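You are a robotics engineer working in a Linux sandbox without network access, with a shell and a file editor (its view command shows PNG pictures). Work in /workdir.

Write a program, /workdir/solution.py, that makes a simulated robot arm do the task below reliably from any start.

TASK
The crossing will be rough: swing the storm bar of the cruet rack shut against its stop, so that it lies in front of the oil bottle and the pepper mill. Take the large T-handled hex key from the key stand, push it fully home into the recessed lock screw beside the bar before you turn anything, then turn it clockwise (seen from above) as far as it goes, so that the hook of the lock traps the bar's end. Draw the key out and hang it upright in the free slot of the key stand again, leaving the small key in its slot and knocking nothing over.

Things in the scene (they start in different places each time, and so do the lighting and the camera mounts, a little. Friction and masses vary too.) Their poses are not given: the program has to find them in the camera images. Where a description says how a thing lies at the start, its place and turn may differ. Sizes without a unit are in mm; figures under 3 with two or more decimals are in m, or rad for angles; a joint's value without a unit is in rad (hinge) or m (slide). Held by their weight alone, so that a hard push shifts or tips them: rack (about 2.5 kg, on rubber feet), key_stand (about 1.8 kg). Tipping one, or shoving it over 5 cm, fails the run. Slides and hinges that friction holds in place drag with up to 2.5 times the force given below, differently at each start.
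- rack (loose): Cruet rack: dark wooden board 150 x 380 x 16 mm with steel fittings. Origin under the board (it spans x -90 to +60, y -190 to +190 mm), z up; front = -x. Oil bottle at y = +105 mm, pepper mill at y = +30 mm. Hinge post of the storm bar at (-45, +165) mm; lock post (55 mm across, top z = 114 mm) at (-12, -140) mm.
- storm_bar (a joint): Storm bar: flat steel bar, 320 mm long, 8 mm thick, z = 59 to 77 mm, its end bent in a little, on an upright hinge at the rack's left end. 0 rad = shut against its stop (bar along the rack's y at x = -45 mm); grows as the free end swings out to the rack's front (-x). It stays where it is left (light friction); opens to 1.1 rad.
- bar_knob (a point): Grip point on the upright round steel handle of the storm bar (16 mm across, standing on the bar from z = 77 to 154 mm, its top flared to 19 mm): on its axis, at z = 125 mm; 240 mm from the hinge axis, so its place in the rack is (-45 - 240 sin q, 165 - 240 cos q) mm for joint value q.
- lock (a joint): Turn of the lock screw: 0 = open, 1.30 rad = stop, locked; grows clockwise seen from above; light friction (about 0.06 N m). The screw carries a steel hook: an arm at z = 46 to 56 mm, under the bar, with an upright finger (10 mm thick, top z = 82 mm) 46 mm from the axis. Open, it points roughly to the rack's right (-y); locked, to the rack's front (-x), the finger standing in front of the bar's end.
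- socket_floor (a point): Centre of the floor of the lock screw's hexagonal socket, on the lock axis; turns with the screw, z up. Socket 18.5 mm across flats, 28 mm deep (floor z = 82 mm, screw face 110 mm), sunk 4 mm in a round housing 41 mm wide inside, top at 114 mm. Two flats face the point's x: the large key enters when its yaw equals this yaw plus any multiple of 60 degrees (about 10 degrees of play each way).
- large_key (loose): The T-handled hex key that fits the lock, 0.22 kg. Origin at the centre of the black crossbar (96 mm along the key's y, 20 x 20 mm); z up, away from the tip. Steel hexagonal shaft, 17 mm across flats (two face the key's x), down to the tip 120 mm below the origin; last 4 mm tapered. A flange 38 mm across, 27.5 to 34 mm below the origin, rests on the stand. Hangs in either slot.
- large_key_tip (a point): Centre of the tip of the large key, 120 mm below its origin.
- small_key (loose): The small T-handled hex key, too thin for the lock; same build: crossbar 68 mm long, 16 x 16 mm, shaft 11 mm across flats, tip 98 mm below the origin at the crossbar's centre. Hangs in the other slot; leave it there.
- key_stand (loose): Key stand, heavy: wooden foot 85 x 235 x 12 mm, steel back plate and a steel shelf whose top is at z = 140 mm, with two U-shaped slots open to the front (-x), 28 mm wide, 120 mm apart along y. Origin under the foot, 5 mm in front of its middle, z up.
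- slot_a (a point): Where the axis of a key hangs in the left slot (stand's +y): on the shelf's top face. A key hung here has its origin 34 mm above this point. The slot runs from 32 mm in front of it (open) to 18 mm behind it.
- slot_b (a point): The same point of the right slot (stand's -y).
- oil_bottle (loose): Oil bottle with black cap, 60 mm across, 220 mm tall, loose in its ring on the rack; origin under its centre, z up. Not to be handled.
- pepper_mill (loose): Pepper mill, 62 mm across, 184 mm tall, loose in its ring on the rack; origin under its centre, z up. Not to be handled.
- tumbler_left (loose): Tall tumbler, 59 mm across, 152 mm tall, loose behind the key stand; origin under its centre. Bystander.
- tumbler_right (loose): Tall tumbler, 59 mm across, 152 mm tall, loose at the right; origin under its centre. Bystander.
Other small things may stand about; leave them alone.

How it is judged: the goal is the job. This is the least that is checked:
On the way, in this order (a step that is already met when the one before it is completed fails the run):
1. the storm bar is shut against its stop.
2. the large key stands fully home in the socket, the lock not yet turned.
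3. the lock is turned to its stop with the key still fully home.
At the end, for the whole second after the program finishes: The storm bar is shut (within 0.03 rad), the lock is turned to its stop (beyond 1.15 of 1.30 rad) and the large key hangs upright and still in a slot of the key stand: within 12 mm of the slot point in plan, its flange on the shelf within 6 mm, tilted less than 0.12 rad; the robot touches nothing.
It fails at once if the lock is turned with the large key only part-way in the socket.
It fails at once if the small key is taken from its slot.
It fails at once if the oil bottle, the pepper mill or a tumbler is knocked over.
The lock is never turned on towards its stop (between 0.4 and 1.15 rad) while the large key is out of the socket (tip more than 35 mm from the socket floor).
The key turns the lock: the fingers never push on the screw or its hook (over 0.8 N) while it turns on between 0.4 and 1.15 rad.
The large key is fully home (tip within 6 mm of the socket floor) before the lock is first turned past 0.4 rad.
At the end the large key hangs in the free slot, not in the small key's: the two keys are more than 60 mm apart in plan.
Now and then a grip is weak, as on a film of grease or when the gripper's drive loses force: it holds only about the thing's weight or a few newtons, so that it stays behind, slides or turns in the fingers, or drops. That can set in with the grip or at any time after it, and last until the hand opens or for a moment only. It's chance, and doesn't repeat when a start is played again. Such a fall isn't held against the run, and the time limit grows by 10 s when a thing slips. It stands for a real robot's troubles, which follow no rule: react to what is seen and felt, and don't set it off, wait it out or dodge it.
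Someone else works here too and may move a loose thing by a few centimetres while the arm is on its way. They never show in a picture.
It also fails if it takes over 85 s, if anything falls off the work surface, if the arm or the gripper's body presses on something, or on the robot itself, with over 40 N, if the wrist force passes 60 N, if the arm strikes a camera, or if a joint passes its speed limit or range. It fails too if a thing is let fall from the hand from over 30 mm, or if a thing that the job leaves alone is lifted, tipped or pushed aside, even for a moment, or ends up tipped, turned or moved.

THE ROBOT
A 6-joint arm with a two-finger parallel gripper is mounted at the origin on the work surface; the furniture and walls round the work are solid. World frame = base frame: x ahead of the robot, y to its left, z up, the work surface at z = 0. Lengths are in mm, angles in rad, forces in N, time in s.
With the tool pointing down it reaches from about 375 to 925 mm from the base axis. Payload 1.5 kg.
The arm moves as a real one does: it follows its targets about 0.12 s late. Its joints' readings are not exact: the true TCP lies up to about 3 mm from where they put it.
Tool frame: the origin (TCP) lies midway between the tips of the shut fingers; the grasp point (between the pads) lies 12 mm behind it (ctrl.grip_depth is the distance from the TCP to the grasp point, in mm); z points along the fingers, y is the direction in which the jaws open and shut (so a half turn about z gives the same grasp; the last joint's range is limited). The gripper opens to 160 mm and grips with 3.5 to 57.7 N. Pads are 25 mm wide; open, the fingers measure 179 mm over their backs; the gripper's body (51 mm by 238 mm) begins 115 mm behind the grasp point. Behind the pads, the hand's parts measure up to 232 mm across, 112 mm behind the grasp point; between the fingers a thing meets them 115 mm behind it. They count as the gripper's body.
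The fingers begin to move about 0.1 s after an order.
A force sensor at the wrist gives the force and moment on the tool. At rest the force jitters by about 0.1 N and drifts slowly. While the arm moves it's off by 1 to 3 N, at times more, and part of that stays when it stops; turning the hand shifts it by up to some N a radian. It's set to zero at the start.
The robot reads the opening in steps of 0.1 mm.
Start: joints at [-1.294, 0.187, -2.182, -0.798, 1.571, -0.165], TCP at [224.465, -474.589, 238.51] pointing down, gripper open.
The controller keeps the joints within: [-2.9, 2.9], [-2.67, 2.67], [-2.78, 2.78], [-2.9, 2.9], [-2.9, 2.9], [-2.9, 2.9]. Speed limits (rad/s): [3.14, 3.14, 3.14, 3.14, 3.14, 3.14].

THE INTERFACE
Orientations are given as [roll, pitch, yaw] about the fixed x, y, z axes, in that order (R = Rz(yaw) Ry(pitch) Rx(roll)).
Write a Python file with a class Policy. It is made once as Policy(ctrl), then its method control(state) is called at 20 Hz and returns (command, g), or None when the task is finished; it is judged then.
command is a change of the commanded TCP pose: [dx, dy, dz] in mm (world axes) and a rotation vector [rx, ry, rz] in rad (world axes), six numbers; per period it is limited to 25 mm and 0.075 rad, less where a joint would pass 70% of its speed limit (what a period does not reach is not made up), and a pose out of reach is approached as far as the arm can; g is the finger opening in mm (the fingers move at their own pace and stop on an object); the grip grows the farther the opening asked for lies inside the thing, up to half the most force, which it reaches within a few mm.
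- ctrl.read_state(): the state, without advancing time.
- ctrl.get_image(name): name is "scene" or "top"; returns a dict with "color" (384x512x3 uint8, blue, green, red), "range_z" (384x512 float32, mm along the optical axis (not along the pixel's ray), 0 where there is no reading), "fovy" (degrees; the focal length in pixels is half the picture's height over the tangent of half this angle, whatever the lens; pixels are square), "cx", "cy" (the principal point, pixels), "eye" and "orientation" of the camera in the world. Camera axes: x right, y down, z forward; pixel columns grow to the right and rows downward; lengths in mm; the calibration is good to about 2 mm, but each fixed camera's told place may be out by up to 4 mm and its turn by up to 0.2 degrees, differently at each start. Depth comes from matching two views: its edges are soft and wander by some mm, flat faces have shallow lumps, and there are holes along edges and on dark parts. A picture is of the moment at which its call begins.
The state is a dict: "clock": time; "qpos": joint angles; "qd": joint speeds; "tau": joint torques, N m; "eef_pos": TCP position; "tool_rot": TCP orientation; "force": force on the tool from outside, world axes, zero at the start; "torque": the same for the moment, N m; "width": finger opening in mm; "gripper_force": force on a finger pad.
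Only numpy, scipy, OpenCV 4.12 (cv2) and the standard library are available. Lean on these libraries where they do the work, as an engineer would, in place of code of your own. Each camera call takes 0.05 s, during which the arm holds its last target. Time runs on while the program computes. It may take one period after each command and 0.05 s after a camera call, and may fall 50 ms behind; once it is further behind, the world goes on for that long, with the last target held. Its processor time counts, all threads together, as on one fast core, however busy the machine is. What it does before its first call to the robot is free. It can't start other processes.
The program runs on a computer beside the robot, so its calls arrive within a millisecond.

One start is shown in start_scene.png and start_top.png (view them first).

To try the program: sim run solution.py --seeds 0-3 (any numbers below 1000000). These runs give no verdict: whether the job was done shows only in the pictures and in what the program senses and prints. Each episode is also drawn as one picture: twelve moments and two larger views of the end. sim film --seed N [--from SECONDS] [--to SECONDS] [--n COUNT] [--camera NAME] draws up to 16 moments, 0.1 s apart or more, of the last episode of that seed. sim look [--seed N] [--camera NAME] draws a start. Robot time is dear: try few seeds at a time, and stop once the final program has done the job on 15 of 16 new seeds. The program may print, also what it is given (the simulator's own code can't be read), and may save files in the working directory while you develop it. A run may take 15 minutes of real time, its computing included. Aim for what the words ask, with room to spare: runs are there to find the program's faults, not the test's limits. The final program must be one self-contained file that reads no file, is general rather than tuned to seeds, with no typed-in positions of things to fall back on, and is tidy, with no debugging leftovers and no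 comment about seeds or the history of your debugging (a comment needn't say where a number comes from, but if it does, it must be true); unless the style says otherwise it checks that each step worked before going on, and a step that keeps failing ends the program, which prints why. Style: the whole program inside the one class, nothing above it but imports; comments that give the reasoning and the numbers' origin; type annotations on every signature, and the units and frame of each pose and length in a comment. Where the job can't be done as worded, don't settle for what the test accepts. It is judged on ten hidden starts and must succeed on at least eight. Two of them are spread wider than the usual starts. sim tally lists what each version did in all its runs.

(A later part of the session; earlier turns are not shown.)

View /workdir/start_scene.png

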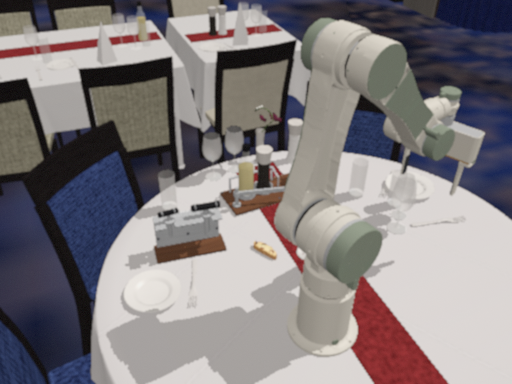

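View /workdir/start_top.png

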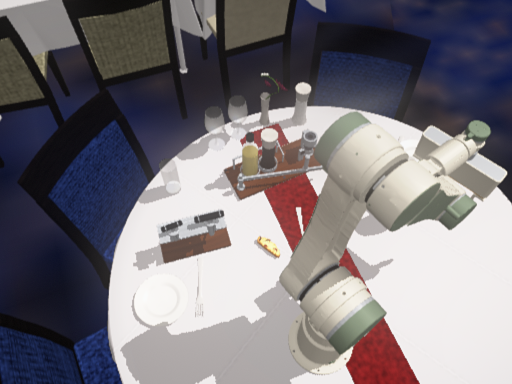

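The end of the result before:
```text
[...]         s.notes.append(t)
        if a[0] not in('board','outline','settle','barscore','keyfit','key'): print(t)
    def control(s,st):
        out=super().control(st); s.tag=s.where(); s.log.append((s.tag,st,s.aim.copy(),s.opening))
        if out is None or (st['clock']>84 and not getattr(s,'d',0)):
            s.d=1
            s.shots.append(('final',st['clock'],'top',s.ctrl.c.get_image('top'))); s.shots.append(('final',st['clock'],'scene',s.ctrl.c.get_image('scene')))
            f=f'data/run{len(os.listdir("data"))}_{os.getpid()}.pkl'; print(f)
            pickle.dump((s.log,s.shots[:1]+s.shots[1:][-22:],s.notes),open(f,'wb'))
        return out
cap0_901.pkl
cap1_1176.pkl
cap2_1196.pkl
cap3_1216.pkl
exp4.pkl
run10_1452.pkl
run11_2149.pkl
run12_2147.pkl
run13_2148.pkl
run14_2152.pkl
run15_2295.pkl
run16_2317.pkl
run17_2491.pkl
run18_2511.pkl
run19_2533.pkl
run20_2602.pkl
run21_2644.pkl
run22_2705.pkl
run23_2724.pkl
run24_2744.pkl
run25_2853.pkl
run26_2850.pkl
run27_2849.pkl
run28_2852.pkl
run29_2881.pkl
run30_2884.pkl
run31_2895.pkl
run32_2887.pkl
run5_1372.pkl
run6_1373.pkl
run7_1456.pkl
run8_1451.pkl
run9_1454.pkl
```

```bash
cd /workdir && cat -n src.py | sed -n 242,300p; cat -n src.py | sed -n 520,760p
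```

```bash
cd /workdir && cat -n src.py | sed -n 760,1040p
```

```text
   242	    def over_key(self) -> tuple[np.ndarray, float]:
   243	        """World point (mm) and hand yaw (rad) for gripping the hanging key."""
   244	        point = self.place(self.stand, [*self.key[:2], 0.0])
   245	        return point, self.wrist_yaw(point, self.stand[2] + self.key[2] + np.pi / 2, np.pi, 0.9)
   246	
   247	    def carry_route(self) -> tuple[np.ndarray, np.ndarray]:
   248	        """World points (mm) before the slot and before the rack: a key lost here hits no bottle."""
   249	        return self.place(self.stand, self.slot - [70.0, 0.0, 0.0]), self.place(self.rack, [-160.0, -90.0, 0.0])
   250	
   251	    def insert_key(self) -> Steps:
   252	        """Carry the key to the lock and push it fully home."""
   253	        lock = self.place(self.rack, self.LOCK)  # world point
   254	        # Of the six yaws that fit, take the one that leaves the wrist room for the turn.
   255	        yaw = self.wrist_yaw(lock, self.rack[2] + self.SOCKET_YAW + np.pi / 2, np.pi / 3, 0.2)
   256	        turn = yaw - self.rack[2]  # hand yaw, rack frame
   257	        by_stand, by_rack = self.carry_route()
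   258	        yield from self.move(self.hand(by_stand, self.CARRY_Z, self.aim[3]),
   259	                             self.hand(by_rack, self.CARRY_Z, yaw), self.hand(lock, self.CARRY_Z, yaw))
   260	        z = self.FACE_Z + self.TIP_BELOW + self.SLIDE  # world height of the TCP from which it feels its way
   261	        for _ in range(3):
   262	            yield from self.hover_rack(self.LOCK, z, turn)
   263	            yield from self.settle()
   264	            if (yield from self.seat_key()):
   265	                self.note("home", self.place([0, 0, -self.aim[3]], self.state["eef_pos"] - self.place(self.rack, self.LOCK))[:2])
   266	                return
   267	            yield from self.move(self.hand(self.aim, z, self.aim[3]), speed=100.0)
   268	        raise RuntimeError("the key does not go home in the socket")
   269	
   270	    def seat_key(self) -> Steps:
   271	        """From above the lock, feel for the socket; return whether the key is fully home."""
   272	        rack = self.rack
   273	        lock = self.place(rack, self.LOCK)  # world point
   274	        home = self.FLOOR_Z + self.TIP_BELOW + 4.0  # world height of the TCP under which the key is home
   275	        z = yield from self.press(25.0)
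   276	        self.note("pressed", z - self.TIP_BELOW)
   277	        # The taper draws the tip in from about 4 mm. The grip centres the key across the crossbar
   278	        # but not along it, so the sweep (mm along and across the crossbar) goes that way first.
   279	        sweep = [(-11, 0), (11, 0), (9, 5), (-9, 5), (-9, -5), (9, -5)]
   280	        # With the taper in, the tip is 4 mm under the face; heights are good to about 2 mm.
   281	        caught = z < self.FACE_Z + self.TIP_BELOW - 3.0
   282	        barred = np.full(3, np.inf)  # world point at which the last leg of the sweep was held up
   283	        twists = 2  # as many as the wrist has room for
   284	        while z > home:
   285	            if caught and twists:
   286	                caught, twists = False, twists - 1
   287	                if (yield from self.find_flats()):
   288	                    z = yield from self.press(20.0)
   289	                    self.note("twisted in", z - self.TIP_BELOW)
   290	                    if z > home:  # in the socket and yet high: it has slid down the fingers
   291	                        z = yield from self.regrip()
   292	                    return z <= home
   293	            self.rack = self.track(self.look(), self.BOARD, rack)
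   294	            if not sweep or self.rack is not rack:
   295	                return False
   296	            outcome = yield from self.slide(self.place([*lock[:2], self.aim[3]], [*sweep.pop(0), 0.0]), z)
   297	            if outcome == "dropped":
   298	                z, before = (yield from self.press(20.0)), z
   299	                caught = z < self.FACE_Z + self.TIP_BELOW - 3.0 or before < self.FACE_Z + self.TIP_BELOW + 2.0
   300	            elif outcome == "barred":
   520	        self.opening = width + 26.0
   521	        yield from self.travel(pick, yaw)
   522	        yield from self.move(self.hand(pick, pick[2] + 45.0, yaw), speed=300.0)
   523	        yield from self.settle()
   524	        blocked = (yield from self.press(40.0, pick[2])) > pick[2] + 3.0
   525	        if blocked or not (yield from self.pick_up(width, 20.0, 60.0, pick[2] + 40.0)):
   526	            return False
   527	        # At 260 the key swings above the small key (182) and the bottle (236).
   528	        point = self.place(spot, [0.0, along, 0.0])
   529	        yield from self.move(self.hand(pick, 260.0, yaw), self.hand(point, 260.0, yaw + swing),
   530	                             self.hand(point, low + 20.0, yaw + swing), speed=300.0)
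   531	        yield from self.settle()
   532	        yield from self.press(30.0, low - 3.0)
   533	        yield from self.release(width + 14.0)  # any wider and a finger might push the flange
   534	        return True
   535	
   536	    def leaning_grip(self, key: np.ndarray, yaw: float) -> np.ndarray:
   537	        """Hand pose on the crossbar's ends, at the hand `yaw`, for a key lying on the table.
   538	
   539	        The hand leans 0.85 rad away from the tip: over half of the quarter turn that is needed,
   540	        with the gripper's body well off the table. `key` is a pose as in rescue_key().
   541	        """
   542	        pose = self.hand(key, self.LYING_Z, yaw, -0.85 * np.sign(np.cos(yaw - key[2])))
   543	        pose[:3] += self.attitude(pose).apply([0.0, 0.0, self.ctrl.grip_depth])
   544	        return pose
   545	
   546	    def support_z(self, key: np.ndarray) -> float:
   547	        """World height (mm) of the board or table under the world point `key`."""
   548	        x, y, _ = self.place([0.0, 0.0, -self.rack[2]], key - self.rack)
   549	        on_board = self.BOARD[0, 0] < x < self.BOARD[0, 1] and abs(y) < self.BOARD[1, 1]
   550	        return self.BOARD[2, 1] if on_board else 0.0
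   551	
   552	    def obstacles(self, view: View, key: np.ndarray) -> KDTree:
   553	        """World points (mm) of all that stands on the table ahead of the arm, but for the lying `key`."""
   554	        points = view["points"].reshape(-1, 3)
   555	        middle = self.place(key, [50.0, 0.0, 0.0])
   556	        itself = (np.linalg.norm((points - middle)[:, :2], axis=1) < 85.0) & (points[:, 2] < 60.0)
   557	        # The depth's lumps reach about 15 mm, and it rounds off the top of the bar's thin handle.
   558	        standing = (points[:, 2] > 16.0) & (points[:, 2] < 400.0) & (points[:, 0] > 200.0) & ~itself
   559	        handle = self.place(self.rack, self.knob(0.0) + [[-9.0, 0.0, 154.0], [0.0, 9.0, 154.0], [0.0, -9.0, 154.0]])
   560	        return KDTree(np.vstack([points[standing], handle]))
   561	
   562	    def room(self, things: KDTree, pose: np.ndarray, opening: float) -> float:
   563	        """Least gap (mm) between `things` and the hand at a hand `pose`, open by `opening` mm."""
   564	        # Balls [y, z, radius] in the tool frame (mm) round the fingers, the gripper's body and the wrist.
   565	        balls = np.array([[side * (opening / 2 + 5.0), -z, 13.0] for side in (-1, 1) for z in range(13, 130, 20)]
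   566	                         + [[y, -z, 28.0] for y in np.linspace(-100.0, 100.0, 9) for z in (147.0, 180.0)]
   567	                         + [[0.0, -z, 65.0] for z in (230.0, 280.0)])
   568	        centres = pose[:3] + self.attitude(pose).apply(np.c_[np.zeros(len(balls)), balls[:, :2]])
   569	        return float(np.min(things.query(centres)[0] - balls[:, 2]))
   570	
   571	    def clear_spot(self, things: KDTree, key: np.ndarray) -> np.ndarray:
   572	        """Where to lay the `key` for the leaning grip; both are poses as in rescue_key()."""
   573	        spots = np.array([[*(radius * self.heading(bearing))[:2], bearing + turn]
   574	                          for radius in (410.0, 440.0, 470.0, 500.0) for bearing in np.arange(-0.8, 0.9, 0.08)
   575	                          for turn in (np.pi / 2, -np.pi / 2)])
   576	        shaft = [[x, 0.0, 15.0] for x in (0.0, 40.0, 80.0, 120.0)]  # mm, from the table under the origin
   577	        room = np.array([min(things.query(self.place(spot, shaft))[0].min() - 20.0,
   578	                             self.room(things, self.leaning_grip(spot, spot[2]), 126.0),
   579	                             self.room(things, self.hand(spot, 10.0, spot[2]), 126.0),
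   580	                             self.room(things, self.hand(spot, 10.0, spot[2] + np.pi / 2), 126.0)) for spot in spots])
   581	        # The last joint has to give the swing less what the first joint gives; 2.3 rad always fit.
   582	        twist = np.array([self.wrist_joint(spot, spot[2]) for spot in spots]) - self.wrist_joint(key, key[2])
   583	        room[np.cos(twist) < np.cos(2.3)] = 0.0
   584	        self.note("room", room.max())
   585	        if room.max() < 5.0:
   586	            raise RuntimeError("there is no clear place in which to stand the fallen key up")
   587	        # Room counts up to 35 mm; beyond that the shortest carry and the least swing win.
   588	        effort = np.linalg.norm((spots - key)[:, :2], axis=1) - 100.0 * np.cos(twist)
   589	        return spots[np.argmax(np.minimum(room, 35.0) - 0.03 * effort)]
   590	
   591	    # ------------------------------------------------------------------------ grip and touch
   592	
   593	    def grip(self, width: float) -> Steps:
   594	        """Close on a part `width` mm wide; return whether it is there and firmly held."""
   595	        yield from self.wait(0.2)
   596	        self.opening = width - 15.0  # far enough inside for the full grip
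   597	        yield from self.wait(0.55)
   598	        self.held = width if abs(self.state["width"] - width) < 5.0 else 0.0
   599	        self.note("grip", self.state["width"], self.state["gripper_force"])
   600	        return self.firm()
   601	
   602	    def firm(self) -> bool:
   603	        """Whether the grip is sound: that reads 26 to 29 N on a pad, a failing one has read under 18.
   604	
   605	        A key that twists in the fingers also parts the jaws.
   606	        """
   607	        return self.state["gripper_force"] > 22.0 and abs(self.state["width"] - self.held) < 3.0
   608	
   609	    def release(self, opening: float) -> Steps:
   610	        """Open the fingers to `opening` mm, first taking any push off the key."""
   611	        self.held, self.opening = 0.0, opening
   612	        yield from self.step(self.hand(self.aim, self.state["eef_pos"][2], *self.aim[3:]))
   613	        yield from self.wait(0.35)
   614	
   615	    def pick_up(self, width: float, watched: float, speed: float, top: float) -> Steps:
   616	        """Grip a part `width` mm wide, unless it is held already, and lift(); return whether it rose.
   617	
   618	        A failed try ends with the key seated where it was and the fingers open round it.
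   619	        """
   620	        pose = self.aim
   621	        for _ in range(4):
   622	            if (self.held or (yield from self.grip(width))) and (yield from self.lift(watched, speed, top)):
   623	                return True
   624	            print(f"At {self.state['clock']:.1f} s the grip does not hold; gripping again.")
   625	            yield from self.release(width + 26.0)
   626	            yield from self.move(pose, speed=80.0)
   627	        return False
   628	
   629	    def lift(self, watched: float, speed: float, top: float) -> Steps:
   630	        """Raise the hand to the world height `top` (mm), or seat the key again and return False.
   631	
   632	        Over the first `watched` mm the key can still go back: there the hand keeps to `speed` mm/s,
   633	        gives way to side forces and turns back if the grip weakens.
   634	        """
   635	        start = self.aim[2]
   636	        pace = 0.0  # mm a period; it changes gently, as a weak grip bears little more than the weight
   637	        while self.aim[2] < top:
   638	            near = self.aim[2] < start + watched
   639	            if near and not self.firm():
   640	                yield from self.press(35.0, start - 2.0)
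   641	                return False
   642	            pace = min(pace + 0.8, (speed if near else 200.0) * self.PERIOD, np.sqrt(2.0 * (top - self.aim[2])) + 0.3)
   643	            yield from self.step(self.aim + np.r_[self.comply(0.0)[:2] * near, pace, 0.0, 0.0])
   644	        return True
   645	
   646	    def load(self) -> np.ndarray:
   647	        """Force and moment on the tool (N and N m, world axes) since the last settle()."""
   648	        return np.r_[self.state["force"], self.state["torque"]] - self.zero
   649	
   650	    def comply(self, push: float) -> np.ndarray:
   651	        """Change of the hand pose that gives way to side forces and presses down with `push` N.
   652	
   653	        The arm yields about 1 mm per 2 N sideways and per 5 N upwards and lags three periods, so
   654	        each period takes out only a quarter of the error. Under 0.7 N may be the sensor's own error.
   655	        """
   656	        force = self.load()[:3]
   657	        side = force[:2] * max(0.0, 1.0 - 0.7 / (np.linalg.norm(force[:2]) + 1e-9))
   658	        return np.r_[np.clip(0.12 * side, -0.8, 0.8), np.clip(0.05 * (force[2] - push), -0.5, 0.5), 0.0, 0.0]
   659	
   660	    def press(self, speed: float, lowest: float = 0.0) -> Steps:
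   661	        """Sink at `speed` mm/s, giving way sideways, until the hand is held up by about 7 N.
   662	
   663	        Returns the TCP's world height (mm), or the height `lowest` if it gets there unhindered.
   664	        """
   665	        heights = []
   666	        for _ in range(240):
   667	            heights.append(self.state["eef_pos"][2])
   668	            force = self.load()[:3]
   669	            # A side force may be a taper still finding its way in, so that gets a second.
   670	            patience = 5 if np.linalg.norm(force[:2]) < 1.4 else 20  # periods
   671	            if force[2] > 4.5 and len(heights) > patience and heights[-1 - patience] - heights[-1] < 0.4:
   672	                return heights[-1]
   673	            if self.aim[2] <= lowest and force[2] < 3.0:
   674	                return lowest
   675	            change = self.comply(7.0)
   676	            if force[2] < 3.0:  # the key's own 2.2 N may come off the hand without anything blocking it
   677	                change[2] = -speed * self.PERIOD
   678	            yield from self.step(self.aim + change)
   679	        raise RuntimeError("the hand meets nothing firm on its way down")
   680	
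   681	    def feel(self, way: np.ndarray, reach: float, force: float) -> Steps:
   682	        """Creep up to `reach` mm along the world direction `way`; return whether a pad felt `force` N."""
   683	        yield from self.wait(0.2)
   684	        for _ in range(round(reach)):  # 1 mm a period
   685	            yield from self.step(self.aim + np.r_[way, 0.0, 0.0])
   686	            if self.state["gripper_force"] > force:
   687	                yield from self.wait(0.15)
   688	                return True
   689	        return False
   690	
   691	    # ------------------------------------------------------------------------------- motion
   692	
   693	    @staticmethod
   694	    def hand(point: Sequence[float], z: float, yaw: float, lean: float = 0.0) -> np.ndarray:
   695	        """Hand pose over the world `point` (mm) at the world height `z` (mm)."""
   696	        return np.array([point[0], point[1], z, yaw, lean])
   697	
   698	    @staticmethod
   699	    def heading(angle: float) -> np.ndarray:
   700	        """Level unit vector at `angle` (rad) from the x axis."""
   701	        return np.array([np.cos(angle), np.sin(angle), 0.0])
   702	
   703	    @staticmethod
   704	    def place(pose: Sequence[float], local: Any) -> np.ndarray:
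   705	        """Carry points (mm) from the frame of a thing at the plan `pose` into that pose's frame."""
   706	        c, s = np.cos(pose[2]), np.sin(pose[2])
   707	        return np.asarray(local, float) @ np.array([[c, s, 0], [-s, c, 0], [0, 0, 1]]) + [pose[0], pose[1], 0]
   708	
   709	    @staticmethod
   710	    def attitude(pose: np.ndarray) -> Rotation:
   711	        """World orientation of the tool at a hand pose."""
   712	        return Rotation.from_euler("xyz", [np.pi, pose[4], pose[3]])
   713	
   714	    @staticmethod
   715	    def wrist_joint(point: np.ndarray, yaw: float) -> float:
   716	        """The last joint (rad) with the hand upright over the world `point` (mm) at the world `yaw`.
   717	
   718	        The yaw is the first joint less the last, and the hand hangs 86 mm to the left of the arm's
   719	        plane (both fitted to the robot's readings).
   720	        """
   721	        return np.arctan2(point[1], point[0]) - np.arcsin(86.0 / np.hypot(point[0], point[1])) - yaw
   722	
   723	    def wrist_yaw(self, point: np.ndarray, yaw: float, period: float, joint: float) -> float:
   724	        """Of `yaw` plus any `period`s, the hand yaw over `point` with the last joint nearest `joint`."""
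   725	        return yaw + period * np.round((self.wrist_joint(point, yaw) - joint) / period)
   726	
   727	    def hand_yaw(self) -> float:
   728	        """The hand's measured world yaw (rad), unwrapped to lie beside the aim's."""
   729	        return self.aim[3] + (self.state["tool_rot"][2] - self.aim[3] + np.pi) % (2 * np.pi) - np.pi
   730	
   731	    def step(self, pose: np.ndarray) -> Steps:
   732	        """Aim at a hand pose for one period, watching for a collision and for the loss of the key."""
   733	        turn = self.attitude(pose) * self.attitude(self.aim).inv()
   734	        command = np.r_[pose[:3] - self.aim[:3], turn.as_rotvec()]
   735	        self.aim = pose
   736	        yield command, self.opening
   737	        if np.linalg.norm(self.state["force"]) > 38.0:  # no step needs over 25 N; 60 N is the limit
   738	            raise RuntimeError("the hand has run into something")
   739	        if self.state["width"] < self.held - 8.0:
   740	            raise LookupError("the key left the fingers")
   741	
   742	    def wait(self, seconds: float) -> Steps:
   743	        for _ in range(round(seconds / self.PERIOD)):
   744	            yield from self.step(self.aim)
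   745	
   746	    def move(self, *poses: np.ndarray, speed: float = 420.0) -> Steps:
   747	        """Pass through hand poses at up to `speed` mm/s, with the start, corners and end rounded."""
   748	        path = np.array([self.aim, *poses])
   749	        legs = np.diff(path, axis=0)
   750	        # 1.1 rad/s keeps the joints under 70% of their limit, where commands would be cut short.
   751	        times = np.maximum(np.linalg.norm(legs[:, :3], axis=1) / speed, np.linalg.norm(legs[:, 3:], axis=1) / 1.1)
   752	        if times.sum() < 1e-4:
   753	            return
   754	        knots = np.r_[0.0, np.cumsum(times + 1e-6)]
   755	        # A running mean over up to 0.4 s holds the acceleration to about 1.2 m/s^2.
   756	        ramp = int(np.clip(np.sqrt(knots[-1] * speed / 1200.0) / self.PERIOD, 3, 8))
   757	        clock = np.arange(2 - ramp, np.ceil(knots[-1] / self.PERIOD) + ramp) * self.PERIOD
   758	        track = [np.convolve(np.interp(clock, knots, axis), np.ones(ramp) / ramp, "valid") for axis in path.T]
   759	        for pose in np.transpose(track):
   760	            yield from self.step(pose)
```

```text
   760	            yield from self.step(pose)
   761	
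   762	    def travel(self, point: np.ndarray, yaw: float) -> Steps:
   763	        """Rise and swing round the base to above the world `point` (mm), with the hand at `yaw`."""
   764	        ends = [[np.hypot(*p[:2]), np.arctan2(p[1], p[0]), turn] for p, turn in ((self.aim, self.aim[3]), (point, yaw))]
   765	        yield from self.move(*[self.hand(radius * self.heading(bearing), self.TRAVEL_Z, turn)
   766	                               for radius, bearing, turn in np.linspace(*ends, 9)])
   767	
   768	    def park(self) -> Steps:
   769	        """Swing the arm out to its right, from where it hides nothing from the top camera."""
   770	        yield from self.travel(540.0 * self.heading(-1.9), -1.5)
   771	
   772	    def settle(self) -> Steps:
   773	        """Work off the millimetre or two that joint friction leaves, then zero the wrist sensor."""
   774	        yield from self.wait(0.25)
   775	        readings = []
   776	        for _ in range(9):
   777	            turn = self.attitude(self.aim) * Rotation.from_euler("xyz", self.state["tool_rot"]).inv()
   778	            error = np.r_[self.aim[:3] - self.state["eef_pos"], turn.as_rotvec()]
   779	            yield 0.15 * error, self.opening
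   780	            readings.append(np.r_[self.state["force"], self.state["torque"]])
   781	        self.zero = np.mean(readings[-4:], axis=0)
   782	        self.note("settle", error)
   783	        if np.linalg.norm(error[:3]) > 8.0:
   784	            raise RuntimeError("the arm cannot reach where it has to go")
   785	
   786	    def hover_rack(self, point: np.ndarray, z: float, turn: float) -> Steps:
   787	        """Go over `point` (mm) with the hand yaw `turn`, both in the rack frame, at world height `z`.
   788	
   789	        The rack's left half stays in view from there, so the hand follows if it has been moved.
   790	        """
   791	        for _ in range(3):
   792	            rack = self.rack
   793	            yield from self.move(self.hand(self.place(rack, point), z, rack[2] + turn))
   794	            self.rack = self.track(self.look(), self.BOARD, rack)
   795	            if self.rack is rack:
   796	                return
   797	        raise RuntimeError("the rack does not stay still")
   798	
   799	    # ------------------------------------------------------------------------------- vision
   800	    # The depth is lumpy by some 5 mm, so it only sorts pixels by height. Poses are measured on
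   801	    # the colour picture's edges, at the heights that the task gives.
   802	
   803	    def look(self) -> View:
   804	        """Average two pictures of the top camera.
   805	
   806	        Gives "colour", each pixel's world point (mm, NaN without a reading) as "points", the
   807	        camera's world place (mm) as "eye", and the "matrix" from world offsets to pixels.
   808	        """
   809	        shots = [self.ctrl.get_image("top") for _ in range(2)]
   810	        first = shots[0]
   811	        depths = np.array([shot["range_z"] for shot in shots])
   812	        readings = (depths > 0).sum(axis=0)
   813	        depth = np.where(readings > 0, depths.sum(axis=0) / np.maximum(readings, 1), np.nan)
   814	        rows, columns = depth.shape
   815	        focal = rows / 2 / np.tan(np.radians(first["fovy"]) / 2)
   816	        lens = np.array([[focal, 0, first["cx"]], [0, focal, first["cy"]], [0, 0, 1]])
   817	        matrix = lens @ Rotation.from_euler("xyz", first["orientation"]).as_matrix().T
   818	        v, u = np.mgrid[:rows, :columns]
   819	        rays = np.dstack([u, v, np.ones_like(u)]) @ np.linalg.inv(matrix).T
   820	        eye = first["eye"] + self.shift
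   821	        return {"colour": np.mean([shot["color"] for shot in shots], axis=0, dtype=np.float32),
   822	                "points": eye + rays * depth[..., None], "matrix": matrix, "eye": eye}
   823	
   824	    @staticmethod
   825	    def project(view: View, points: np.ndarray) -> np.ndarray:
   826	        """Pixels (column, row) of world points (mm)."""
   827	        scaled = (points - view["eye"]) @ view["matrix"].T
   828	        return scaled[..., :2] / scaled[..., 2:]
   829	
   830	    @staticmethod
   831	    def sample(image: np.ndarray, pixels: np.ndarray) -> np.ndarray:
   832	        """The image's values at a list or grid of fractional pixels."""
   833	        grid = pixels.astype(np.float32).reshape(-1, pixels.shape[-2], 2)
   834	        values = cv2.remap(np.asarray(image, np.float32), grid, None, cv2.INTER_LINEAR)
   835	        return values.reshape(pixels.shape[:-1] + image.shape[2:])
   836	
   837	    @staticmethod
   838	    def corners(box: np.ndarray) -> np.ndarray:
   839	        """The eight corners (mm) of a box, in the box's frame."""
   840	        return np.stack(np.meshgrid(*box), axis=-1).reshape(-1, 3)
   841	
   842	    def search(self, view: View, evidence: np.ndarray, size: Sequence[float], centre: Sequence[float],
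   843	               reach: float, yaws: Iterable[float], cell: float) -> np.ndarray:
   844	        """World plan pose of the level rectangle of `size` (mm) that best fits `evidence`.
   845	
   846	        That image is +1 on the thing, -1 off it and 0 where hidden. The search covers `reach` mm
   847	        round the world point `centre`, at that point's height, in cells of `cell` mm.
   848	        """
   849	        border = 3.5 * cell  # mm round the rectangle that should be off the thing
   850	        half, slack = int((np.hypot(*size) / 2 + border) / cell) + 1, int(reach / cell)
   851	        x, y = np.mgrid[-half - slack:half + slack + 1, -half - slack:half + slack + 1] * cell
   852	        plan = self.sample(evidence, self.project(view, np.dstack([x, y, 0 * x]) + centre))
   853	        x, y = np.mgrid[-half:half + 1, -half:half + 1] * cell
   854	        best, pose = -np.inf, np.zeros(3)
   855	        for yaw in yaws:
   856	            c, s = np.cos(yaw), np.sin(yaw)
   857	            outside = np.maximum(abs(c * x + s * y) - size[0] / 2, abs(c * y - s * x) - size[1] / 2)
   858	            template = np.where(outside < border, np.clip(-2 * outside / cell, -1, 1), 0).astype(np.float32)
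   859	            _, score, _, (j, i) = cv2.minMaxLoc(cv2.matchTemplate(plan, template, cv2.TM_CCORR))
   860	            if score > best:
   861	                best, pose = score, np.array([centre[0] + (i - slack) * cell, centre[1] + (j - slack) * cell, yaw])
   862	        return pose
   863	
   864	    def find_board(self, view: View, box: np.ndarray, near: np.ndarray | None) -> np.ndarray | None:
   865	        """World plan pose of BOARD or FOOT, round the pose `near` or else anywhere in reach."""
   866	        blue, green, red = cv2.split(cv2.GaussianBlur(view["colour"], (0, 0), 0.5))
   867	        height = view["points"][..., 2]
   868	        # Glare adds grey, so the tests are on differences. In wood, green lies about a third of the
   869	        # way from blue to red; in the red runner it is level with blue. Shaded wood is barely
   870	        # warm, and bright pixels have to be warmer, as they may be warm-lit cloth.
   871	        warmth = red - blue
   872	        wood = ((warmth > np.interp(red, [100, 130, 200], [4, 20, 60])) & (abs(green - blue - 0.36 * warmth) < 0.23 * warmth + 3)
   873	                & (height > -25) & (height < 45))
   874	        clear = ~wood & (height < 35)
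   875	        doubtful = (red < 125) & (abs(warmth) < 20)  # dark and grey: a shadow, or wood under glare
   876	        evidence = wood.astype(np.float32) - (clear & ~doubtful)
   877	        if box is self.FOOT:  # the rack is of the same wood
   878	            outline = self.project(view, self.place(self.rack, self.corners(self.BOARD)))
   879	            cv2.fillConvexPoly(evidence, cv2.convexHull(outline.round().astype(np.int32)), 0)
   880	        middle, size = box.mean(axis=1), np.ptp(box, axis=1)[:2]
   881	        if near is None:  # all the table ahead of the arm, with the thing's front towards the arm
   882	            pose = self.search(view, evidence, size, [550.0, 0.0, middle[2]], 600.0, np.arange(-1.3, 1.3, 0.06), 5.0)
   883	        else:
   884	            yaws = near[2] + np.arange(-0.4, 0.41, 0.05)
   885	            pose = self.search(view, evidence, size, self.place(near, middle), 90.0, yaws, 4.0)
   886	        pose[:2] = self.place(pose, -middle)[:2]
   887	        return self.fit_outline(view, self.corners(box), pose, wood, clear)
   888	
   889	    def fit_outline(self, view: View, shape: np.ndarray, pose: np.ndarray,
   890	                    wood: np.ndarray, clear: np.ndarray) -> np.ndarray | None:
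   891	        """Refine the world plan `pose` of the corners `shape` (mm, own frame); None if too hidden."""
   892	        for span in (3.0, 2.0, 1.5):  # pixels searched on each side of the expected outline
   893	            pixels = self.project(view, self.place(pose, shape))
   894	            hull = cv2.convexHull(pixels.astype(np.float32), returnPoints=False)[:, 0]
   895	            local, normal = [], []  # a point of the outline for every pixel, and the way out from it
   896	            for a, b in zip(hull, np.roll(hull, -1)):
   897	                edge = pixels[b] - pixels[a]
   898	                length = np.linalg.norm(edge)
   899	                local.extend(np.linspace(shape[a], shape[b], int(length), endpoint=False))
   900	                normal.extend([[edge[1] / length, -edge[0] / length]] * int(length))
   901	            local, normal = np.array(local), np.array(normal)
   902	            # The edge is the centre of the steepest change of colour across the outline.
   903	            start = self.project(view, self.place(pose, local))
   904	            across = np.arange(-span - 1.5, span + 1.6, 0.25)
   905	            profile = self.sample(view["colour"], start[:, None] + across[:, None] * normal[:, None])
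   906	            slope = np.linalg.norm(profile[:, 4:] - profile[:, :-4], axis=2)
   907	            across = across[2:-2]
   908	            peak = across[np.argmax(slope * (abs(across) <= span), axis=1)]
   909	            weight = slope ** 2 * (abs(across - peak[:, None]) <= 1) + 1e-9
   910	            edges = start + (weight @ across / weight.sum(axis=1))[:, None] * normal
   911	            # Only wood against bare table counts; other edges belong to things in front.
   912	            good = (self.sample(wood, edges - 1.5 * normal) > 0.5) & (self.sample(clear, edges + 2 * normal) > 0.5)
   913	            if good.sum() < 25:
   914	                self.note("NOFIT")
   915	                return None
   916	            # The first fit sees the rack from all sides, so it can also measure the bleed.
   917	            fit = least_squares(self.outline_miss, pose if self.bleed is not None else np.r_[pose, 0.5], loss="cauchy",
   918	                                f_scale=0.4, x_scale="jac", args=(view, local[good], edges[good], normal[good]))
   919	            if np.linalg.norm(fit.x[:2] - pose[:2]) > 25.0:  # far beyond the span: the fit has run off
   920	                return None
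   921	            pose = fit.x[:3]
   922	        if self.bleed is None:
   923	            self.bleed = float(np.clip(fit.x[3], 0.0, 1.0))
   924	        # Standard error (mm) for edges good to 0.4 pixels; it is large when only one side shows.
   925	        spread = 0.4 * np.sqrt(np.diag(np.linalg.inv(fit.jac.T @ fit.jac + 1e-9 * np.eye(len(fit.x)))))[:2]
   926	        self.note("outline" if spread.max() < 2.0 else "BADFIT", pose, good.sum(), np.median(abs(fit.fun)), spread)
   927	        return pose if spread.max() < 2.0 else None
   928	
   929	    def outline_miss(self, pose: np.ndarray, view: View, local: np.ndarray,
   930	                     edges: np.ndarray, normal: np.ndarray) -> np.ndarray:
   931	        """Pixels by which the outline at the world plan `pose` misses the edges found.
   932	
   933	        A fourth number in `pose` stands in for the bleed.
   934	        """
   935	        bleed = pose[3] if len(pose) > 3 else self.bleed
   936	        return np.sum((self.project(view, self.place(pose, local)) - edges) * normal, axis=1) - bleed
   937	
   938	    def track(self, view: View, box: np.ndarray, pose: np.ndarray) -> np.ndarray:
   939	        """The same world plan `pose` object, or a new one if the thing is seen to have moved."""
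   940	        seen = self.find_board(view, box, pose)
   941	        # A half-hidden outline may be out by 2 mm and 0.02 rad.
   942	        if seen is None or (np.linalg.norm(seen[:2] - pose[:2]) < 4.0 and abs(seen[2] - pose[2]) < 0.035):
   943	            return pose
   944	        print(f"At {self.state['clock']:.1f} s the {'rack' if box is self.BOARD else 'stand'} is seen to have moved.")
   945	        self.note("MOVED", pose, seen)
   946	        return seen
   947	
   948	    def find_bar(self, view: View) -> float:
   949	        """The bar's angle (rad): where the bar and its handle stand as high as they should."""
   950	        angles = np.arange(-0.1, 1.2, 0.005)
   951	        model = np.array([[0.0, -reach, 70.0] for reach in np.arange(100.0, 300.0, 8.0)]  # mm from the hinge
   952	                         + [[0.0, -240.0, z] for z in np.arange(90.0, 150.0, 5.0)])
   953	        points = np.array([self.place(self.rack, self.HINGE + self.place([0, 0, -a], model)) for a in angles])
   954	        heights = self.sample(np.nan_to_num(view["points"][..., 2]), self.project(view, points))
   955	        score = np.exp(-((heights - model[:, 2]) / 25.0) ** 2).mean(axis=1)
   956	        self.note("barscore", score.max())
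   957	        return float(np.average(angles, weights=np.maximum(score - 0.8 * score.max(), 0)))
   958	
   959	    def crossbar_cost(self, pose: np.ndarray, view: View, light: np.ndarray, z: float) -> float:
   960	        """Mean square misfit of the large key's crossbar at a world plan `pose` and height `z` (mm).
   961	
   962	        In the pictures it is a black roll with a bright band 35.5 mm to each side of its middle;
   963	        the bands place it even against a dark background, and tell it from the small key.
   964	        """
   965	        centre, along = np.array([pose[0], pose[1], z]), self.heading(pose[2] + np.pi / 2)
   966	        side = np.cross(along, view["eye"] - centre)
   967	        side /= np.linalg.norm(side)
   968	        s, t = np.mgrid[-53:54:1.5, -14:15:2.0]  # mm along and across the crossbar, with a margin
   969	        # Short of its rounded ends, the points lie on the roll's side that faces the camera.
   970	        bulge = np.sqrt(np.maximum((self.BAR_WIDTH / 2) ** 2 - t ** 2, 0)) * (abs(s) < 42)
   971	        points = centre + np.dstack([s, t, bulge]) @ np.array([along, side, np.cross(side, along)])
   972	        outside = np.maximum(abs(s) - self.BAR_LENGTH / 2, abs(t) - self.BAR_WIDTH / 2)
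   973	        model = np.maximum(np.clip(0.5 + outside / 5, 0, 1), np.exp(-((abs(s) - 35.5) / 3.0) ** 2))
   974	        return float(np.mean((self.sample(light, self.project(view, points)) - model) ** 2))
   975	
   976	    def fit_crossbar(self, view: View, starts: list[np.ndarray], z: float) -> tuple[np.ndarray, float]:
   977	        """World plan pose and cost of the crossbar at height `z` (mm), from the best of `starts`."""
   978	        value = view["colour"].max(axis=2)
   979	        u, v = self.project(view, np.array([*starts[0][:2], z])).round().astype(int)
   980	        # Scaled by the black and white nearby, and clipped so that shadows count as light.
   981	        black, white = np.percentile(cv2.getRectSubPix(value, (41, 41), (float(u), float(v))), [2, 95])
   982	        args = (view, np.clip((value - black) / (0.45 * (white - black) + 1.0), 0, 1), z)
   983	        start = starts[np.argmin([self.crossbar_cost(pose, *args) for pose in starts])]
   984	        simplex = start + np.vstack([np.zeros(3), np.diag([3.0, 3.0, 0.08])])
   985	        fit = minimize(self.crossbar_cost, start, args, "Nelder-Mead",
   986	                       options={"initial_simplex": simplex, "xatol": 0.02, "fatol": 1e-4})
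   987	        return fit.x, float(fit.fun)
   988	
   989	    def fit_hung_key(self, view: View, slot: np.ndarray) -> tuple[np.ndarray, float]:
   990	        """Plan pose and cost of the large key hanging in `slot` (mm), both in the stand frame."""
   991	        starts = [np.array([*self.place(self.stand, slot + [x, 0.0, 0.0])[:2], self.stand[2] + turn])
   992	                  for x in (0.0, 4.0, -4.0, 8.0, -8.0, -16.0) for turn in np.arange(-1.5, 1.6, 0.15)]
   993	        pose, cost = self.fit_crossbar(view, starts, self.HUNG_Z)
   994	        return self.place([0.0, 0.0, -self.stand[2]], pose - self.stand), cost
   995	
   996	    def sight_key(self, view: View) -> bool:
   997	        """Whether the key is seen hanging in its slot; updates the stand's pose and the key's."""
   998	        self.stand = self.track(view, self.FOOT, self.stand)
   999	        pose, cost = self.fit_hung_key(view, self.slot)
  1000	        self.note("key", pose, cost)
  1001	        if cost < self.GOOD_MATCH:
  1002	            self.key = pose
  1003	        return cost < self.GOOD_MATCH
  1004	
  1005	    def find_fallen_key(self, view: View) -> np.ndarray | None:
  1006	        """Origin (mm) and shaft's bearing (rad) of the key lying in the open, world frame."""
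  1007	        colour, height = view["colour"], np.nan_to_num(view["points"][..., 2])
  1008	        black = (colour.max(axis=2) < 95) & (np.ptp(colour, axis=2) < 11) & (height > -25) & (height < 65)
  1009	        pose = self.search(view, 2.0 * black - 1.0, (self.BAR_WIDTH, self.BAR_LENGTH), [520.0, 0.0, self.LYING_Z],
  1010	                           520.0, np.arange(0.0, np.pi, 0.15), 3.0)
  1011	        support = self.support_z(pose)
  1012	        starts = [pose + [x, y, 0.0] for x in (0.0, -6.0, 6.0) for y in (0.0, -6.0, 6.0)]
  1013	        pose, cost = self.fit_crossbar(view, starts, support + self.LYING_Z)
  1014	        # The shaft is the ridge that stands above the ground 22 mm to each side of it.
  1015	        bearings = pose[2] + np.add.outer([0.0, np.pi], np.arange(-0.3, 0.31, 0.02)).ravel()
  1016	        lines = np.array([[[x, y, support + self.LYING_Z + 5.0 - x * self.LYING_SLOPE]
  1017	                           for x in np.arange(45.0, 115.0, 3.0)] for y in (0.0, -22.0, 22.0)])
  1018	        ridge = np.zeros(len(bearings))  # mm
  1019	        for i, bearing in enumerate(bearings):
  1020	            shaft, left, right = self.sample(height, self.project(view, self.place([*pose[:2], bearing], lines)))
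  1021	            rise = np.clip(shaft - (left + right) / 2, -10.0, 25.0)
  1022	            ridge[i] = np.mean(rise * (shaft < support + 45.0))  # anything higher is not the key
  1023	        self.note("fallen", pose, cost, ridge.max(), ridge[:31].max(), ridge[31:].max())
  1024	        # Lying down, the key's neck covers a little of the crossbar, which adds to the cost.
  1025	        if cost > self.GOOD_MATCH + 0.03 or ridge.max() < 3.0:
  1026	            return None
  1027	        # The depth bends the ridge, and a crossbar with one end down looks askew, each by up to
  1028	        # about 0.15 rad, so the bearing is the mean of the two.
  1029	        bearing = bearings[np.argmax(ridge)]
  1030	        square = pose[2] + np.pi * np.round((bearing - pose[2]) / np.pi)
  1031	        return np.array([*pose[:2], (bearing + square) / 2])
```

```bash
cd /workdir && cp src.py src_bleed.py && sh -c "grep -v 'self.note(' src.py | diff solution.py -"; python off2.py; python - <<'E'
import pickle,glob
log,shots,notes=pickle.load(open(glob.glob('data/run30_*')[0],'rb')); im=shots[0][3]; print({k:v for k,v in im.items() if k not in('color','range_z')})
E
```

```text
52c52
<     SLOTS = np.array([[-3.0, 60.0, 0.0], [-3.0, -60.0, 0.0]])
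---
>     SLOTS = np.array([[-1.0, 60.0, 0.0], [-1.0, -60.0, 0.0]])
76a77
>         self.bleed: float | None = None  # pixels by which the bright cloth eats into dark wood
168c169,170
<                 centre = self.state["eef_pos"] - way * (self.state["width"] - self.POST_WIDTH) / 2
---
>                 # The touch reads about 0.8 mm too far, measured against where the key sits in the socket.
>                 centre = self.state["eef_pos"] - way * ((self.state["width"] - self.POST_WIDTH) / 2 + 0.8)
753c755
<         yield from self.travel(540.0 * self.heading(-1.68), -1.3)
---
>         yield from self.travel(540.0 * self.heading(-1.9), -1.5)
848c850
<         hue, saturation, value = cv2.split(cv2.cvtColor(view["colour"] / 255, cv2.COLOR_BGR2HSV))
---
>         blue, green, red = cv2.split(cv2.GaussianBlur(view["colour"], (0, 0), 0.5))
850,852c852,857
<         # The wood's hue is about 22 degrees, the red runner's about 0. Glare leaves shaded wood
<         # pale, so dark pixels need less saturation than bright ones, which may be warm-lit cloth.
<         wood = (hue > 8) & (hue < 36) & (saturation > np.maximum(0.35 * value, 0.1)) & (height > -25) & (height < 45)
---
>         # Glare adds grey, so the tests are on differences. In wood, green lies about a third of the
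>         # way from blue to red; in the red runner it is level with blue. Shaded wood is barely
>         # warm, and bright pixels have to be warmer, as they may be warm-lit cloth.
>         warmth = red - blue
>         wood = ((warmth > np.interp(red, [100, 130, 200], [4, 20, 60])) & (abs(green - blue - 0.36 * warmth) < 0.23 * warmth + 3)
>                 & (height > -25) & (height < 45))
854c859,860
<         evidence = wood.astype(np.float32) - clear
---
>         doubtful = (red < 125) & (abs(warmth) < 20)  # dark and grey: a shadow, or wood under glare
>         evidence = wood.astype(np.float32) - (clear & ~doubtful)
893,895c899,906
<             fit = least_squares(self.outline_miss, pose, loss="cauchy", f_scale=0.4, x_scale=[1, 1, 0.01],
<                                 args=(view, local[good], edges[good], normal[good]))
<             pose = fit.x
---
>             # The first fit sees the rack from all sides, so it can also measure the bleed.
>             fit = least_squares(self.outline_miss, pose if self.bleed is not None else np.r_[pose, 0.5], loss="cauchy",
>                                 f_scale=0.4, x_scale="jac", args=(view, local[good], edges[good], normal[good]))
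>             if np.linalg.norm(fit.x[:2] - pose[:2]) > 25.0:  # far beyond the span: the fit has run off
>                 return None
>             pose = fit.x[:3]
>         if self.bleed is None:
>             self.bleed = float(np.clip(fit.x[3], 0.0, 1.0))
897c908
<         spread = 0.4 * np.sqrt(np.diag(np.linalg.inv(fit.jac.T @ fit.jac + 1e-9 * np.eye(3))))[:2]
---
>         spread = 0.4 * np.sqrt(np.diag(np.linalg.inv(fit.jac.T @ fit.jac + 1e-9 * np.eye(len(fit.x)))))[:2]
902,903c913,918
<         """Pixels by which the outline at the world plan `pose` misses the edges found."""
<         return np.sum((self.project(view, self.place(pose, local)) - edges) * normal, axis=1)
---
>         """Pixels by which the outline at the world plan `pose` misses the edges found.
> 
>         A fourth number in `pose` stands in for the bleed.
>         """
>         bleed = pose[3] if len(pose) > 3 else self.bleed
>         return np.sum((self.project(view, self.place(pose, local)) - edges) * normal, axis=1) - bleed
908,909c923,924
<         # A half-hidden outline is good to about 1 mm and 0.01 rad.
<         if seen is None or (np.linalg.norm(seen[:2] - pose[:2]) < 3.0 and abs(seen[2] - pose[2]) < 0.025):
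---
>         # A half-hidden outline may be out by 2 mm and 0.02 rad.
>         if seen is None or (np.linalg.norm(seen[:2] - pose[:2]) < 4.0 and abs(seen[2] - pose[2]) < 0.035):
 7 Fw -0.05(47) Fr -0.23(23) Bw -1.36(27) Br -0.48( 4) Rw -0.70(16) Lw -0.10(30) | Fw  0.00(69) Rw -0.22(16) Lw -0.13(17) |
 8 Fw -0.11(52) Fr -0.34(15) Bw -1.07(19) Br -0.65(20) Rw -1.31(19) Lw -0.06(37) | Fw -0.03(71) Rw -0.36(17) Lw -0.28(19) |
 9 Fw -0.15(52) Fr -0.13(10) Bw -1.34(18) Br -0.28(20) Rw -0.83(19) Lw -0.10(33) | Fw -0.02(65) Rw -0.80(16) Lw -0.11(21) |
10 Fw -0.04(49) Fr -0.16(27) Bw -1.32(16) Br -0.67(22) Rw -0.24(19) Lw -0.07(32) | Fw  0.01(70) Rw -0.21(18) Lw -0.09(21) |
11 Fw -0.08(52) Fr -0.11(15) Bw -0.96(14) Br -0.06(21) Rw -0.38(18) Lw -0.15(31) | Fw -0.03(67) Rw -0.23(17) Lw -0.15(20) |
12 Fw -0.07(53) Fr -0.23(19) Bw -1.44(30) Br -0.67( 8) Rw -1.12(17) Lw -0.08(33) | Fw  0.01(71) Rw -0.36(17) Lw -0.37(16) |
13 Fw -0.16(53) Fr -0.12(15) Bw -1.42(20) Br -0.39(22) Rw -0.93(18) Lw -0.09(30) | Fw -0.02(66) Rw -0.70(17) Lw -0.20(22) |
14 Fw -0.02(49) Fr -0.22(24) Bw -1.15(35) Br -0.89( 2) Rw -0.63(17) Lw -0.11(33) | Fw -0.03(67) Rw -0.27(17) Lw -0.14(21) |
16 Fw -0.06(43) Fr -0.11(21) Bw -1.45(16) Br -0.25(21) Rw -1.12(19) Lw -0.05(36) | Fw  0.00(72) Rw -0.05(17) Lw -0.03(19) |
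17 Fw -0.11(39) Fr -0.20(27) Bw -0.84(14) Br -0.53(23) Rw -0.97(19) Lw -0.07(34) | Fw -0.03(68) Rw -0.27(14) Lw -0.17(19) |
18 Fw -0.09(51) Fr -0.14(12) Bw -1.43(18) Br -1.34(18) Rw -0.68(16) Lw -0.13(31) | Fw  0.01(66) Rw -0.52(16) Lw -0.20(21) |
19 Fw -0.11(54) Fr -0.20(19) Bw -1.63(14) Br -1.16(23) Rw -0.72(17) Lw -0.10(32) | Fw -0.02(70) Rw -0.49(17) Lw -0.18(21) |
21 Fw -0.05(26) Fr -0.19(45) Bw -1.00(30) Br -0.86( 6) Rw -0.71(19) Lw -0.12(38) | Fw  0.00(69) Rw -0.22(17) Lw -0.18(18) |
22 Fw -0.08(55) Fr -0.24(12) Bw -1.24(24) Br -0.72(18) Rw -0.47(18) Lw -0.13(31) | Fw -0.01(64) Rw -0.52(17) Lw -0.21(20) |
23 Fw -0.10(54) Fr -0.14(16) Bw -0.93(22) Br -0.29(23) Rw -0.77( 1) Lw  0.03(32) | Fw -0.06(69) Rw -0.28(14) Lw -0.14(21) |
25 Fw -0.14(42) Fr -0.06(17) Bw -1.41(29) Br -1.45( 5) Rw -0.81(19) Lw -0.09(37) | Fw -0.02(66) Rw -0.06(16) Lw -0.25(12) |
26 Fw -0.09(45) Fr -0.17(19) Bw -1.24(30) Br -0.35(10) Rw -0.83(13) Lw -0.05(37) | Fw -0.02(69) Rw -0.18(16) Lw -0.09(22) |
27 Fw -0.11(44) Fr -0.12(17) Bw -0.90(17) Br -0.27(22) Rw -0.00(17) Lw  0.03(22) | Fw  0.01(66) Rw -0.10(16) Lw -0.06(21) |
28 Fw -0.05(55) Fr -0.27(28) Bw -1.14(16) Br -0.79(22) Rw -0.28(17) Lw -0.12(32) | Fw -0.00(69) Rw -0.18(16) Lw -0.15(18) |
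29 Fw -0.04(47) Fr -0.37(17) Bw -1.14(29) Br -0.35( 8) Rw -1.26(17) Lw -0.08(33) | Fw -0.00(67) Rw -0.56(17) Lw -0.23(21) |
30 Fw -0.04(38) Fr -0.13(23) Bw -1.51(36) Br -1.75( 3) Rw -1.09(16) Lw -0.09(34) | Fw -0.02(67) Rw -0.46(16) Lw -0.21(20) |
31 Fw -0.05(49) Fr -0.13(24) Bw -0.97(17) Br -0.30(22) Rw -0.26(19) Lw -0.24(25) | Fw -0.01(69) Rw -0.16(17) Lw -0.14(19) |
32 Fw  0.19(16) Fr -0.28(44) Bw -0.48(32) Br   nan( 0) Rw -1.38( 2) Lw -0.03(32) | Fw  0.00(68) Rw -0.22(18) Lw -0.20(19) |
{'fovy': 45.762052149401356, 'cx': 257.54993793827117, 'cy': 188.02973541461955, 'eye': array([-269.63464851,  354.92789437, 1450.35220737]), 'orientation': array([-2.56363406, -0.01088306, -1.99783515])}
```

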